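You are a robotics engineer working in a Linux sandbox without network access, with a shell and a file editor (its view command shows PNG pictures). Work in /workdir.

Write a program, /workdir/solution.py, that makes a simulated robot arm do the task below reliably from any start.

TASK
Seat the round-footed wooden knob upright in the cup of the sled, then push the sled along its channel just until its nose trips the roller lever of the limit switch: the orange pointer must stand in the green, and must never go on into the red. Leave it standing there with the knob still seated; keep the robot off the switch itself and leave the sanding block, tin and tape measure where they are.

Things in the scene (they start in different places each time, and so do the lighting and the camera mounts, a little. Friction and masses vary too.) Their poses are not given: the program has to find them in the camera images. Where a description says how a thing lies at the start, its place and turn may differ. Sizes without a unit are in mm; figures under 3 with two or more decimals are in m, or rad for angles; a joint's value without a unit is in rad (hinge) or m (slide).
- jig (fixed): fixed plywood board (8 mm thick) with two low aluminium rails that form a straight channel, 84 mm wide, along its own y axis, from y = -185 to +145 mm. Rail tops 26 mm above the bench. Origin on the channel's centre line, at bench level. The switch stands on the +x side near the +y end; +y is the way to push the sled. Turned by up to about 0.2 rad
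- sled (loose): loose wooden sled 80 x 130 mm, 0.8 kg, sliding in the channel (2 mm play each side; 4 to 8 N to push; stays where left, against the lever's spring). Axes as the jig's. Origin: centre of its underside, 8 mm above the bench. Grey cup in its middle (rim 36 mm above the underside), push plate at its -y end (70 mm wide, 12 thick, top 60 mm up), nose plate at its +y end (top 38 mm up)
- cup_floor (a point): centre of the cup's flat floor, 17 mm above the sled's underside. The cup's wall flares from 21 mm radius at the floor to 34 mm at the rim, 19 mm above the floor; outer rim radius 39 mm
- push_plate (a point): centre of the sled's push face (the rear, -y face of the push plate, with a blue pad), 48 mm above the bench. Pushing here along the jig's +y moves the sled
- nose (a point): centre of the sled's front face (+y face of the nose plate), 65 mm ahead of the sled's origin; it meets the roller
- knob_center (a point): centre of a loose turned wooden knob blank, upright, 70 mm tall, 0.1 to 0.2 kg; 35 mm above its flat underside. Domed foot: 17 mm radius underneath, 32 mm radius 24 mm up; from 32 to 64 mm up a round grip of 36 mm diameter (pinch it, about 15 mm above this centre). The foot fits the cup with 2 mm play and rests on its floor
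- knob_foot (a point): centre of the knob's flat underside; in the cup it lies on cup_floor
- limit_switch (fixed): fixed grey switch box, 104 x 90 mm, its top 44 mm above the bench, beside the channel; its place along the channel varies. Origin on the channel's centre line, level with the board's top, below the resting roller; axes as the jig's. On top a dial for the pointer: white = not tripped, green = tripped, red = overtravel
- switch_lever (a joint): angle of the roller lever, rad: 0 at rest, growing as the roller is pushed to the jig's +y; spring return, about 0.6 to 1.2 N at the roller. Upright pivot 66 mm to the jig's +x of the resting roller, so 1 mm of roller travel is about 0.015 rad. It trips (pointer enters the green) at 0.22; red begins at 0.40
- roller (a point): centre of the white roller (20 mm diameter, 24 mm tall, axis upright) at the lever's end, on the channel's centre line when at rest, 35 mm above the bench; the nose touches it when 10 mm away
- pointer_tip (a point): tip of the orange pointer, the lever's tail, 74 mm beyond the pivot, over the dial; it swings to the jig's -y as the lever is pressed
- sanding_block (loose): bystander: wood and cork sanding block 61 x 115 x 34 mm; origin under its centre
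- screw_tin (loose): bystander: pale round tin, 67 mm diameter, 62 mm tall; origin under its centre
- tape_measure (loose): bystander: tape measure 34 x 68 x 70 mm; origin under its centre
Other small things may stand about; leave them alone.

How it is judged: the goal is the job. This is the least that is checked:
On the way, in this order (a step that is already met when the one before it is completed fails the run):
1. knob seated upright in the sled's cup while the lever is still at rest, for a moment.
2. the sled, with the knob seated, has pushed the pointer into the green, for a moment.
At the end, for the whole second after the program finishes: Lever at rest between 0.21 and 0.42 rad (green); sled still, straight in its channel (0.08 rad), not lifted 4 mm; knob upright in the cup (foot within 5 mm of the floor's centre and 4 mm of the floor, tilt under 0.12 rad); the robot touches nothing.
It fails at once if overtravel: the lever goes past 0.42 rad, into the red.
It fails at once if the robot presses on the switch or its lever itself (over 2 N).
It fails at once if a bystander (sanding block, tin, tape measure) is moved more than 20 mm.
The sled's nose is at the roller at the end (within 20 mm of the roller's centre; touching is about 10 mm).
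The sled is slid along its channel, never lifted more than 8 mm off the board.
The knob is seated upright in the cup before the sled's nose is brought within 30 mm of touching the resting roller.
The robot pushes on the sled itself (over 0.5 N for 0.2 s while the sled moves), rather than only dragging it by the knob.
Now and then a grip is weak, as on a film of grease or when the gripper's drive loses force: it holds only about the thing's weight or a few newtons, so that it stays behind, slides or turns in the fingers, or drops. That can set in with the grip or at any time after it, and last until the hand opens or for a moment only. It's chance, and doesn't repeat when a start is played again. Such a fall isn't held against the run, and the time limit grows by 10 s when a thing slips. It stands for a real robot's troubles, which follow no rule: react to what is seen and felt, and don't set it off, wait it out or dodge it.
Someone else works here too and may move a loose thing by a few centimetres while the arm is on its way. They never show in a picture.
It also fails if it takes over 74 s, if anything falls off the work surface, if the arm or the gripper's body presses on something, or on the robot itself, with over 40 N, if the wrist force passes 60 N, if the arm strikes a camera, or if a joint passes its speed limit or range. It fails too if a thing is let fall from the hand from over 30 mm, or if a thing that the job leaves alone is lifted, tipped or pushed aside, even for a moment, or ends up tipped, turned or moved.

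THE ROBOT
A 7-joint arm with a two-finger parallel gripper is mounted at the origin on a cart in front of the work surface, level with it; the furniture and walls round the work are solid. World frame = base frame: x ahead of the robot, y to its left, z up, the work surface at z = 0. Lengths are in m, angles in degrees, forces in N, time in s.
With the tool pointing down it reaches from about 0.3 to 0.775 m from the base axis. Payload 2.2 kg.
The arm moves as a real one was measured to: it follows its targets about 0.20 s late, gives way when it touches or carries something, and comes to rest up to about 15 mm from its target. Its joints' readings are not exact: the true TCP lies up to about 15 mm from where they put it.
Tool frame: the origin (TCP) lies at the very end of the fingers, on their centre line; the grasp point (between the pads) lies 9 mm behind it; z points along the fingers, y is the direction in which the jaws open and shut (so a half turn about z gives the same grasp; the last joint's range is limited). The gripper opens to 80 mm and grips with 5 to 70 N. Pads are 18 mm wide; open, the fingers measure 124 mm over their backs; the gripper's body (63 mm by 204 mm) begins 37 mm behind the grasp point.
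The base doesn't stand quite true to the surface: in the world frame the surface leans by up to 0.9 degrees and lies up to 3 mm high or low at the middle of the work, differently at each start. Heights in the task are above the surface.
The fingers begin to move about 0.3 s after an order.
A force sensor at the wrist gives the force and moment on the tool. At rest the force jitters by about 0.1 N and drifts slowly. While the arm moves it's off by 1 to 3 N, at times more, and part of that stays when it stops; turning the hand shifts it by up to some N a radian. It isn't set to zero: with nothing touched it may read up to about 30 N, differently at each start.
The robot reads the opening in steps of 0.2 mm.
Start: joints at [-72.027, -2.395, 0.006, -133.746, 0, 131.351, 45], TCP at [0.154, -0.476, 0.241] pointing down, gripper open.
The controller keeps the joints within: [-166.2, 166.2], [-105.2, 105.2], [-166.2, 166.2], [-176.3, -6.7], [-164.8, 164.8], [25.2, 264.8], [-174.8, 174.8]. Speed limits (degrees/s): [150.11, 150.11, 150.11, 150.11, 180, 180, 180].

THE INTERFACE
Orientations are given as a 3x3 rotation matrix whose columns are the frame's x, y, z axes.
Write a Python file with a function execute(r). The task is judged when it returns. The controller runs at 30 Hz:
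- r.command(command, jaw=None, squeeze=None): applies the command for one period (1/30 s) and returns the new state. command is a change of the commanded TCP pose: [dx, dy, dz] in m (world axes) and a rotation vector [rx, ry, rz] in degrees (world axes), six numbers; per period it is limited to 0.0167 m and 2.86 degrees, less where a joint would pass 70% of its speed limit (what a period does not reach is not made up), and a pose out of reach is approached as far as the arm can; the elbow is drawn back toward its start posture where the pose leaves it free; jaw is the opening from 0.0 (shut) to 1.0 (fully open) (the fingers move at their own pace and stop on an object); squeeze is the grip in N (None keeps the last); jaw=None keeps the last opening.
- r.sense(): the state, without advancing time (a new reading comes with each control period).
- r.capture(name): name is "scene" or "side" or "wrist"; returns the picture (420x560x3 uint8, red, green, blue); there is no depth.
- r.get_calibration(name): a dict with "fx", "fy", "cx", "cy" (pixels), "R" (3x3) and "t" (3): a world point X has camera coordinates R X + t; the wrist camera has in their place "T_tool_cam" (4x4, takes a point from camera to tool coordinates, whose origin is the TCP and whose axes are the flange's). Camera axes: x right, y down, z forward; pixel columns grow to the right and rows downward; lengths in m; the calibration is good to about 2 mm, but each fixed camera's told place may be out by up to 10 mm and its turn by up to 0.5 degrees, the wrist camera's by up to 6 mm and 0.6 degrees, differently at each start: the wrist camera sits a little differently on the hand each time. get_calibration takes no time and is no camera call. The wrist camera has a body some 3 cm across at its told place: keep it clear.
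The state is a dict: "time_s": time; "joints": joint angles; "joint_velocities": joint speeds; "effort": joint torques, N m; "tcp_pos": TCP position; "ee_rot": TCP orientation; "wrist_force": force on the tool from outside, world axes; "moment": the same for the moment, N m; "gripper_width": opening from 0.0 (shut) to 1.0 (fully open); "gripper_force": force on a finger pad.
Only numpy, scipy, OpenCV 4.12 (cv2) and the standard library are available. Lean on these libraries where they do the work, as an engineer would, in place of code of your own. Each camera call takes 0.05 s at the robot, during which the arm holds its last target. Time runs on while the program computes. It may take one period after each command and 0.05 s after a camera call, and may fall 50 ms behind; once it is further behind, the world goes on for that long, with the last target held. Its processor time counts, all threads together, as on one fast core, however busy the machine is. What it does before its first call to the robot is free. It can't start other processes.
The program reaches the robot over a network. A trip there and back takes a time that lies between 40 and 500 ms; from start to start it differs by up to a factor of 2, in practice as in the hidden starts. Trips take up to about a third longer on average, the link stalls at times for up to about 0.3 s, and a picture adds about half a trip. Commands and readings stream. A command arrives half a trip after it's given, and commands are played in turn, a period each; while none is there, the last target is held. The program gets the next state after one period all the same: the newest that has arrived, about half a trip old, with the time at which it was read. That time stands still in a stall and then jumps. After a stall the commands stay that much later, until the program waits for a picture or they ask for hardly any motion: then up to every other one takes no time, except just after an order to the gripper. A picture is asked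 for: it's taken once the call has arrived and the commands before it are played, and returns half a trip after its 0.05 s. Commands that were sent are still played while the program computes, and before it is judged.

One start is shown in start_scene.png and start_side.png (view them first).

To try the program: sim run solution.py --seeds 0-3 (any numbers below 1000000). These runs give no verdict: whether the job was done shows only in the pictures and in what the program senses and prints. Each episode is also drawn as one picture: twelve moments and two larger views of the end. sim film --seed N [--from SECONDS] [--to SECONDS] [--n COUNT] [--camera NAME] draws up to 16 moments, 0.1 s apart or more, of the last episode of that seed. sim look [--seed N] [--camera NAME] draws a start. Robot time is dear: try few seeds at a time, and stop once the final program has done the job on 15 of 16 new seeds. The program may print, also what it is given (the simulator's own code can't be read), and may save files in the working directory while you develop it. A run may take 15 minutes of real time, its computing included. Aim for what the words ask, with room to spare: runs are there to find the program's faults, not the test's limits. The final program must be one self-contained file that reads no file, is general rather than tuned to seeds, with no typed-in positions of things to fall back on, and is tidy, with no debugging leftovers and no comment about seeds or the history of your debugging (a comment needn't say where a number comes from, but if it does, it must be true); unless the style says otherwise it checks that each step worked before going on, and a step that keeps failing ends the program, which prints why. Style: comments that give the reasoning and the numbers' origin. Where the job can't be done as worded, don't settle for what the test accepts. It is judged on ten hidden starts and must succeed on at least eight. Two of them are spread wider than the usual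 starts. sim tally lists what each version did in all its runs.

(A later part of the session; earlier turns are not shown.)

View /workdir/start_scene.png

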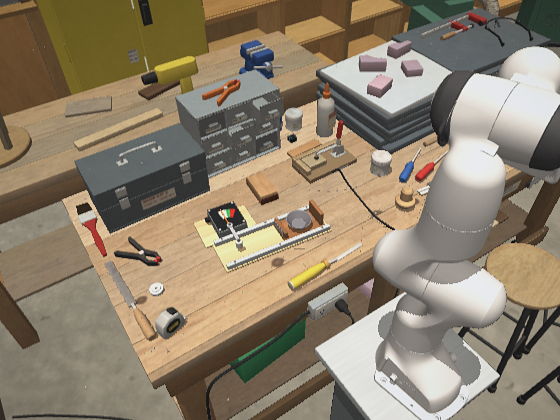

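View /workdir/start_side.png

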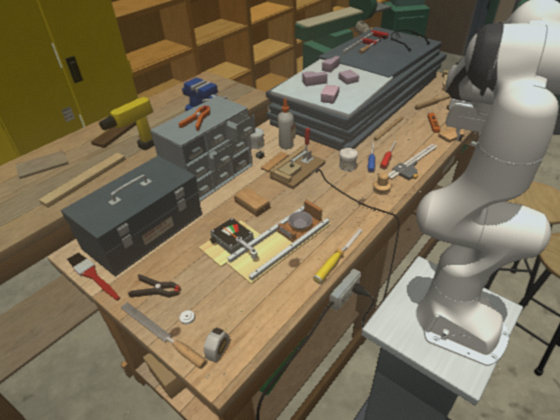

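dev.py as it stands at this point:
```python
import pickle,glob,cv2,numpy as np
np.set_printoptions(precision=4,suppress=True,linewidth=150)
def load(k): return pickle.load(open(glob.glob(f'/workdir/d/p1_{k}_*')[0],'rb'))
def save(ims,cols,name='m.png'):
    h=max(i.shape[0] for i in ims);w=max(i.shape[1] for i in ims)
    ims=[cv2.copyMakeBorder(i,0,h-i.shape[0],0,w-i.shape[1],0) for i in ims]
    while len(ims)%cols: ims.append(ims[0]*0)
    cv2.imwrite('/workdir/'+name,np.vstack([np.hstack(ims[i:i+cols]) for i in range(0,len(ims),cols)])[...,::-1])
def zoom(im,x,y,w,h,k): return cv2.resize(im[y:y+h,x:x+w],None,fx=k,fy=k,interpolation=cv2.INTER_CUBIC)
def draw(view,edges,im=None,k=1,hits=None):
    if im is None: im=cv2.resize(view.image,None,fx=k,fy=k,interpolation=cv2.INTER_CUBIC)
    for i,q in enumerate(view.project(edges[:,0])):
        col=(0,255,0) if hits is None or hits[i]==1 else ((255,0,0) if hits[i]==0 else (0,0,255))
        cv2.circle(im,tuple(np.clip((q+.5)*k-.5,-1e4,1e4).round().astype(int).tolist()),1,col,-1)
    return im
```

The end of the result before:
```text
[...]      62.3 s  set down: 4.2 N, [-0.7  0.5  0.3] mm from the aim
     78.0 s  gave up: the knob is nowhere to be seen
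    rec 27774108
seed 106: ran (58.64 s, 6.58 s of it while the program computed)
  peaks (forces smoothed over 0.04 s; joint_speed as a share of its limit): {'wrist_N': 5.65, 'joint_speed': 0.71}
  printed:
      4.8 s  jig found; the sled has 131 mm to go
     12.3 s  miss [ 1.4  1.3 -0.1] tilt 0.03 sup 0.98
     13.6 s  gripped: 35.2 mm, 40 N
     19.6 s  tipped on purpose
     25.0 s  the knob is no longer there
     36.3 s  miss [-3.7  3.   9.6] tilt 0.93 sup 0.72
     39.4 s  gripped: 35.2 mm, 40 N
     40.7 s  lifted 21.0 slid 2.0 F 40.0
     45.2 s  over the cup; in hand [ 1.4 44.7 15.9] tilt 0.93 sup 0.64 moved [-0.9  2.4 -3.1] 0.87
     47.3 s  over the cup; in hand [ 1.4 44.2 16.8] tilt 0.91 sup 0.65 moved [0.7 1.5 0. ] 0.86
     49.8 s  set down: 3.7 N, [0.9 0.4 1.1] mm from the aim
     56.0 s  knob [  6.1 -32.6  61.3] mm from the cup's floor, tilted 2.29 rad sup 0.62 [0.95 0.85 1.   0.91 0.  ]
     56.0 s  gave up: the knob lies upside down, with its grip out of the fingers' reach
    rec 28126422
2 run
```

```bash
cd /workdir; python3 -c "
from dev import *
ims=[]
for n,idx in [('26964255',slice(5,11)),('27774108',slice(6,16)),('28126422',slice(4,14))]:
    cal,sh,log=load(n)
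    for s in [s for s in sh if s[0]=='wrist'][idx]:
        im=cv2.resize(s[1],None,fx=.65,fy=.65,interpolation=cv2.INTER_AREA);cv2.putText(im,'%s %.1f'%(n[:4],s[2]['time_s']),(5,15),0,.5,(255,255,255),2);ims.append(im)
save(ims,5)
cal,sh,log=load('27774108')
P=sh[0][2]['tcp_pos']+np.cumsum([l[0][:3] for l in log],0)
for p,(c,k,s) in list(zip(P,log))[::6]:
  if 37<s['time_s']<44: print(round(s['time_s'],2),(p*1e3).round(1),(s['tcp_pos']*1e3).round(1),(s['wrist_force']-log[0][2]['wrist_force']).round(1),round(s['gripper_width'],2),round(s['gripper_force'],1))
"; sim film --seed 105 --from 38 --to 45 --n 12 --camera wrist
```

View /workdir/m.png

```text
37.17 [548.   60.4  86.3] [535.5  60.   89.4] [ 1.   0.3 -0.8] 0.44 40.0
37.36 [548.7  60.6  86.3] [535.   60.2  80.4] [ 1.1 -0.8 -2.3] 0.44 40.0
37.57 [549.5  60.6  86.3] [535.6  60.4  74.3] [ 0.5 -0.1 -1.8] 0.44 40.0
37.77 [549.5  60.6  84.7] [537.5  60.4  74.9] [ 0.5 -0.4 -1.8] 0.44 40.0
37.97 [549.5  60.6  78. ] [538.1  60.4  75.1] [ 0.4 -0.5 -1.5] 0.44 40.0
38.17 [549.5  60.6  70.7] [537.6  60.4  71.9] [ 0.5 -0.  -1.7] 0.44 40.0
38.37 [549.5  60.6  68.3] [537.   60.5  64.5] [ 0.3 -0.4 -2.5] 0.44 40.0
38.57 [549.5  60.6  68.3] [538.3  60.8  62. ] [-0.2 -0.6  0.8] 0.44 40.0
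38.77 [549.5  60.6  68.3] [538.4  60.8  62. ] [-0.3 -0.3  1.6] 0.44 40.0
38.96 [549.5  60.6  68.3] [538.4  60.8  61.9] [-0.3 -0.2  1.2] 0.44 5.0
39.15 [549.5  60.6  68.3] [538.4  61.   61.8] [-0.3 -0.1  1. ] 0.44 5.0
39.37 [549.5  59.7  70.6] [538.4  61.   61.9] [-0.3 -0.3  1.1] 0.44 5.0
39.57 [549.5  57.9  73.9] [538.6  60.9  61.9] [-0.1 -0.3  0.5] 0.44 5.0
39.74 [549.6  55.6  76.8] [539.3  60.   62.3] [ 0.7 -0.1  0.1] 0.44 5.0
39.96 [549.6  52.9  79.3] [540.2  58.4  62.7] [ 0.8 -0.6 -1.1] 0.44 5.0
40.15 [549.6  49.7  81.4] [540.8  57.3  62.9] [-0.6  0.6 -0.4] 0.44 5.0
40.35 [549.7  46.2  83. ] [540.9  57.1  63. ] [-1.2  1.5 -0.3] 0.44 5.0
40.54 [549.7  42.4  84. ] [541.6  56.   64.1] [-1.   1.8 -0.5] 0.44 5.0
40.77 [549.7  38.5  84.5] [542.8  52.7  66. ] [-1.   1.7  0.1] 0.44 5.0
40.97 [549.8  35.2  84.4] [543.1  50.2  67.6] [-1.8  2.9  0.8] 0.44 5.0
41.17 [549.8  35.2  84.4] [543.1  47.7  68.8] [-1.8  3.7  1.5] 0.44 5.0
41.37 [549.8  35.2  84.4] [543.2  44.9  68.8] [-1.6  3.3  1.7] 0.44 5.0
41.57 [546.1  27.7  84.4] [543.2  44.4  68.8] [-1.4  3.2  0.7] 0.44 5.0
41.77 [545.2  26.   84.4] [543.1  43.5  68.9] [-1.3  4.4  1.5] 0.44 5.0
41.98 [545.2  26.   84.4] [543.1  37.6  69. ] [-1.4  3.7  1. ] 0.44 5.0
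42.15 [545.2  26.   84.4] [543.1  35.9  69. ] [-1.5  3.2  1.3] 0.44 5.0
42.33 [545.2  26.   84.4] [543.   35.8  68.9] [-0.8  2.9  0.3] 0.44 40.0
42.56 [545.2  26.   84.4] [543.   35.5  68.9] [0.8 0.4 0.5] 0.47 0.3
42.77 [545.2  26.   84.4] [543.3  29.4  68.7] [ 0.9 -0.4 -0.1] 0.7 0.0
42.96 [545.2  26.   84.4] [543.3  28.2  68.7] [ 0.4 -0.5  0.4] 0.94 0.0
43.08 [545.2  26.   94.9] [543.3  28.2  68.7] [ 0.6 -0.2  0.4] 1.0 0.0
43.37 [545.2  26.  126.6] [543.6  28.2  69.3] [ 0.7  0.2 -0.2] 1.0 0.0
43.55 [545.2  26.  156.1] [544.9  28.4  77.6] [ 0.7  0.1 -1. ] 1.0 0.0
43.76 [545.5  26.5 164.7] [546.7  28.4 108.5] [-0.3 -1.9 -0.6] 1.0 0.0
43.96 [548.3  32.2 183.3] [547.5  27.7 140.1] [ 0.4 -0.6  1. ] 1.0 0.0
picture: /workdir/pics/part_0_105.png
```

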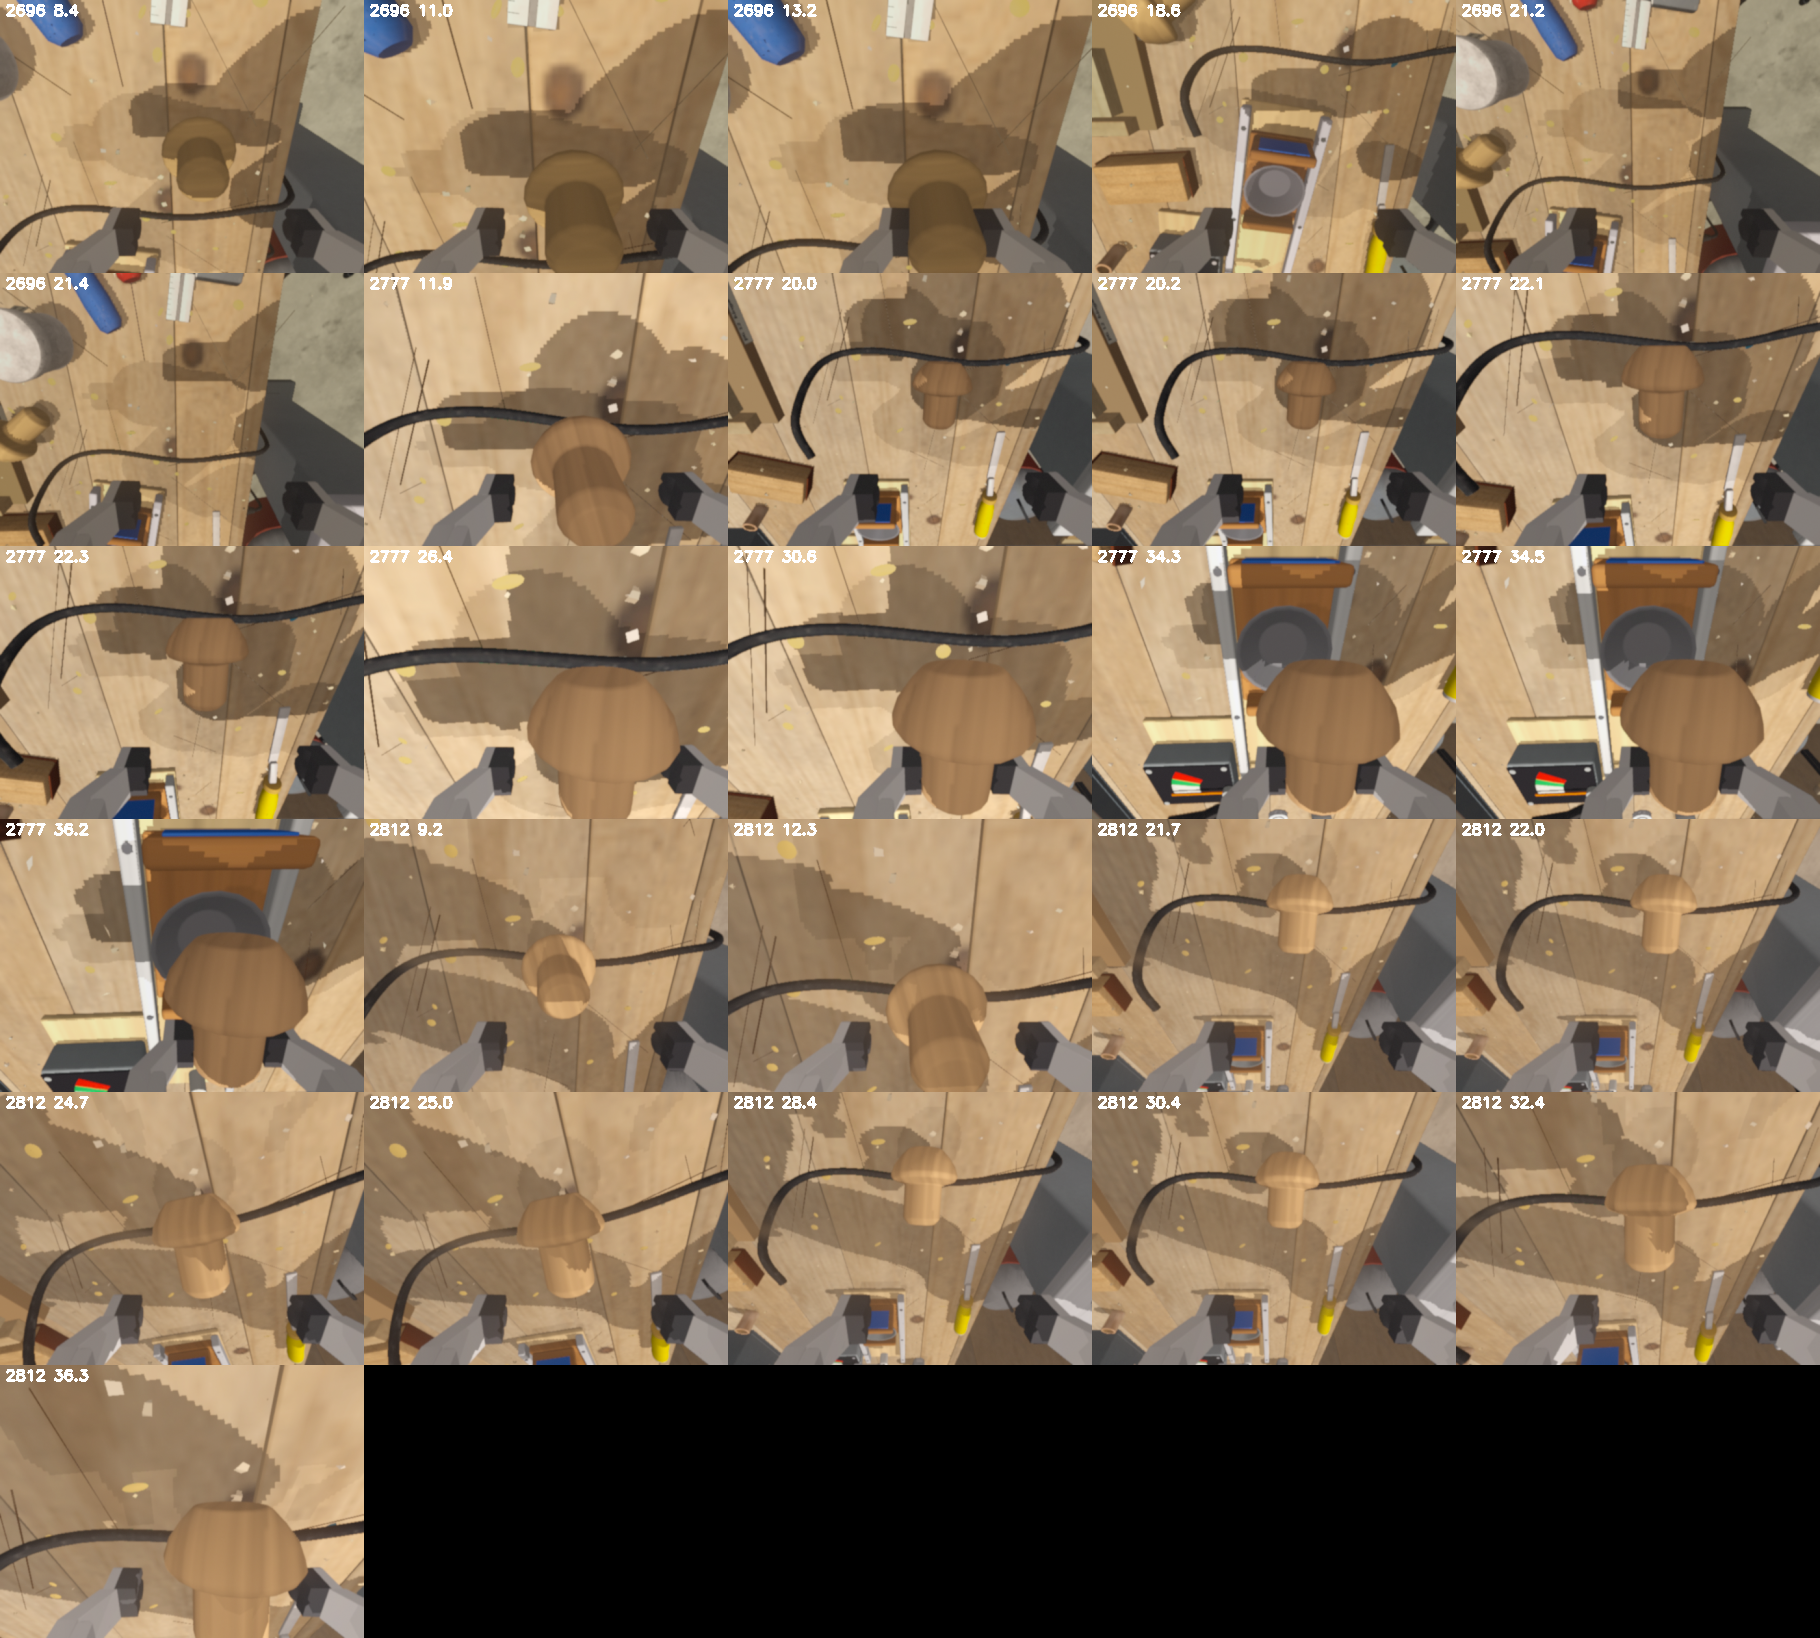

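```bash
cd /workdir; python3 -c "
from dev import *
for n in ('27774108','28126422'):
  cal,sh,log=load(n)
  for c,k,s in log[::6]:
    if 14<s['time_s']<17.5: print(round(s['time_s'],2),np.degrees(np.arccos(-s['ee_rot'][2,2])).round(),s['joints'].round(),s['joint_velocities'].round())
  print(np.max([l[2]['joints'] for l in log],0).round(),np.max([abs(l[2]['joint_velocities']) for l in log],0).round())
cal,sh,log=load('28689197')
for c,k,s in log:
    if 45.5<s['time_s']<47: print(round(s['time_s'],2),round(s['gripper_width']*80,1),round(s['gripper_force'],1),end=' | ')
"
```

```text
14.03 1.0 [ -29.   15.    0. -134.   -0.  149.  106.] [  3.  -4.  -1.  -2. -11.   0.  12.]
14.22 5.0 [ -27.   14.   -2. -135.   -8.  151.  113.] [ 25.  -0. -22.  -8. -74.  17.  68.]
14.43 16.0 [ -19.   14.   -8. -137.  -30.  153.  133.] [  44.   -0.  -37.   -6. -121.    4.  117.]
14.62 28.0 [ -11.   14.  -15. -137.  -54.  152.  157.] [  42.    0.  -24.   -3. -111.  -27.  118.]
14.82 36.0 [   2.   15.  -25. -138.  -65.  150.  170.] [ 89.  12. -82.  -3.  -6.  -0.  24.]
15.03 41.0 [  22.   20.  -44. -139.  -63.  152.  173.] [ 93.  31. -86.  -6.  19.  18.   4.]
15.22 44.0 [  34.   25.  -54. -139.  -60.  154.  174.] [ 28.  19. -20.   0.  12.  10.   3.]
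15.42 44.0 [  36.   29.  -56. -139.  -57.  157.  174.] [ 2. 24. -4. -0. 16. 23. -0.]
15.62 44.0 [  36.   34.  -56. -139.  -55.  161.  174.] [ 1. 19.  0.  2.  8. 11.  0.]
15.82 44.0 [  36.   36.  -56. -139.  -54.  162.  174.] [ 0.  4. -0.  2.  1.  1.  0.]
16.02 44.0 [  36.   36.  -56. -139.  -54.  162.  174.] [-0. -0. -0.  0.  0. -0. -0.]
16.22 44.0 [  36.   36.  -56. -139.  -54.  162.  174.] [ 0. -0. -0. -0. -0.  0.  0.]
16.43 45.0 [  36.   36.  -56. -139.  -54.  162.  174.] [ 0. -0. -1.  0.  0.  0.  0.]
16.6 45.0 [  37.   36.  -56. -138.  -54.  162.  174.] [ 0. -0. -0.  0. -0. -0.  0.]
16.83 45.0 [  37.   36.  -56. -138.  -54.  162.  174.] [ 0.  0.  0.  0. -0. -0. -0.]
17.02 45.0 [  37.   36.  -56. -138.  -54.  162.  174.] [ 0. -0.  0.  0.  0.  0. -0.]
17.23 44.0 [  36.   36.  -56. -138.  -53.  163.  174.] [ -4.  -4.   2.  -0.  10.   3. -11.]
17.42 40.0 [  32.   33.  -53. -138.  -48.  163.  166.] [-48. -31.  36.  -0.  44.  -0. -65.]
[ 37.  46.  37. -70.  16. 163. 174.] [ 99.  41.  95.  47. 123.  53. 120.]
14.1 0.0 [ -31.   24.   -0. -134.    1.  157.  104.] [ 0. -8.  0.  1. -0. -6.  0.]
14.29 0.0 [ -31.   21.    0. -134.    1.  154.  104.] [  0. -23.  -0.   0.   0. -22.   0.]
14.5 0.0 [ -31.   16.    0. -134.    1.  150.  104.] [  0. -15.   0.   0.   0. -12.  -0.]
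14.68 1.0 [ -31.   15.   -0. -134.   -1.  149.  105.] [  4.  -2.  -3.  -3. -23.  -0.  16.]
14.9 7.0 [ -28.   15.   -3. -135.  -12.  152.  114.] [ 28.  -0. -26.  -9. -80.  20.  73.]
15.09 17.0 [ -20.   15.  -10. -137.  -32.  155.  133.] [  45.   -0.  -39.   -6. -120.    5.  116.]
15.28 28.0 [ -12.   15.  -16. -137.  -54.  154.  155.] [  43.    0.  -28.   -3. -118.  -21.  120.]
15.49 36.0 [   2.   16.  -28. -138.  -66.  152.  170.] [ 91.  14. -85.  -4.  -2.   0.  22.]
15.69 40.0 [  22.   21.  -46. -140.  -64.  155.  172.] [ 99.  42. -92. -10.  33.  27.  -0.]
15.89 46.0 [  39.   33.  -61. -142.  -55.  160.  172.] [ 70.  64. -45.  -5.  47.  17.  -0.]
16.07 52.0 [  49.   43.  -66. -142.  -48.  162.  173.] [ 33.  45. -14.   0.  26.   8.   5.]
16.27 56.0 [  52.   49.  -67. -142.  -45.  163.  174.] [ 3. 18. -1.  2.  9.  8.  1.]
16.48 56.0 [  52.   52.  -67. -141.  -43.  165.  174.] [-4. 17.  8.  2. 17. 11.  0.]
16.7 57.0 [  51.   56.  -65. -141.  -40.  167.  174.] [-1. 13.  4.  3.  7.  4.  0.]
16.9 57.0 [  51.   58.  -64. -140.  -39.  168.  174.] [ 0.  3.  0.  1.  2.  1. -0.]
17.1 57.0 [  51.   58.  -64. -140.  -39.  168.  174.] [ 0. -0. -0.  0.  1.  0.  0.]
17.29 57.0 [  51.   58.  -64. -140.  -39.  168.  174.] [-0.  0.  0. -0.  1.  0. -0.]
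17.49 57.0 [  51.   58.  -64. -140.  -38.  168.  174.] [ 0.  0. -0. -0.  1. -0. -0.]
[  52.   58.   37. -125.   27.  170.  174.] [106.  68.  94.  26. 123.  56. 120.]
```

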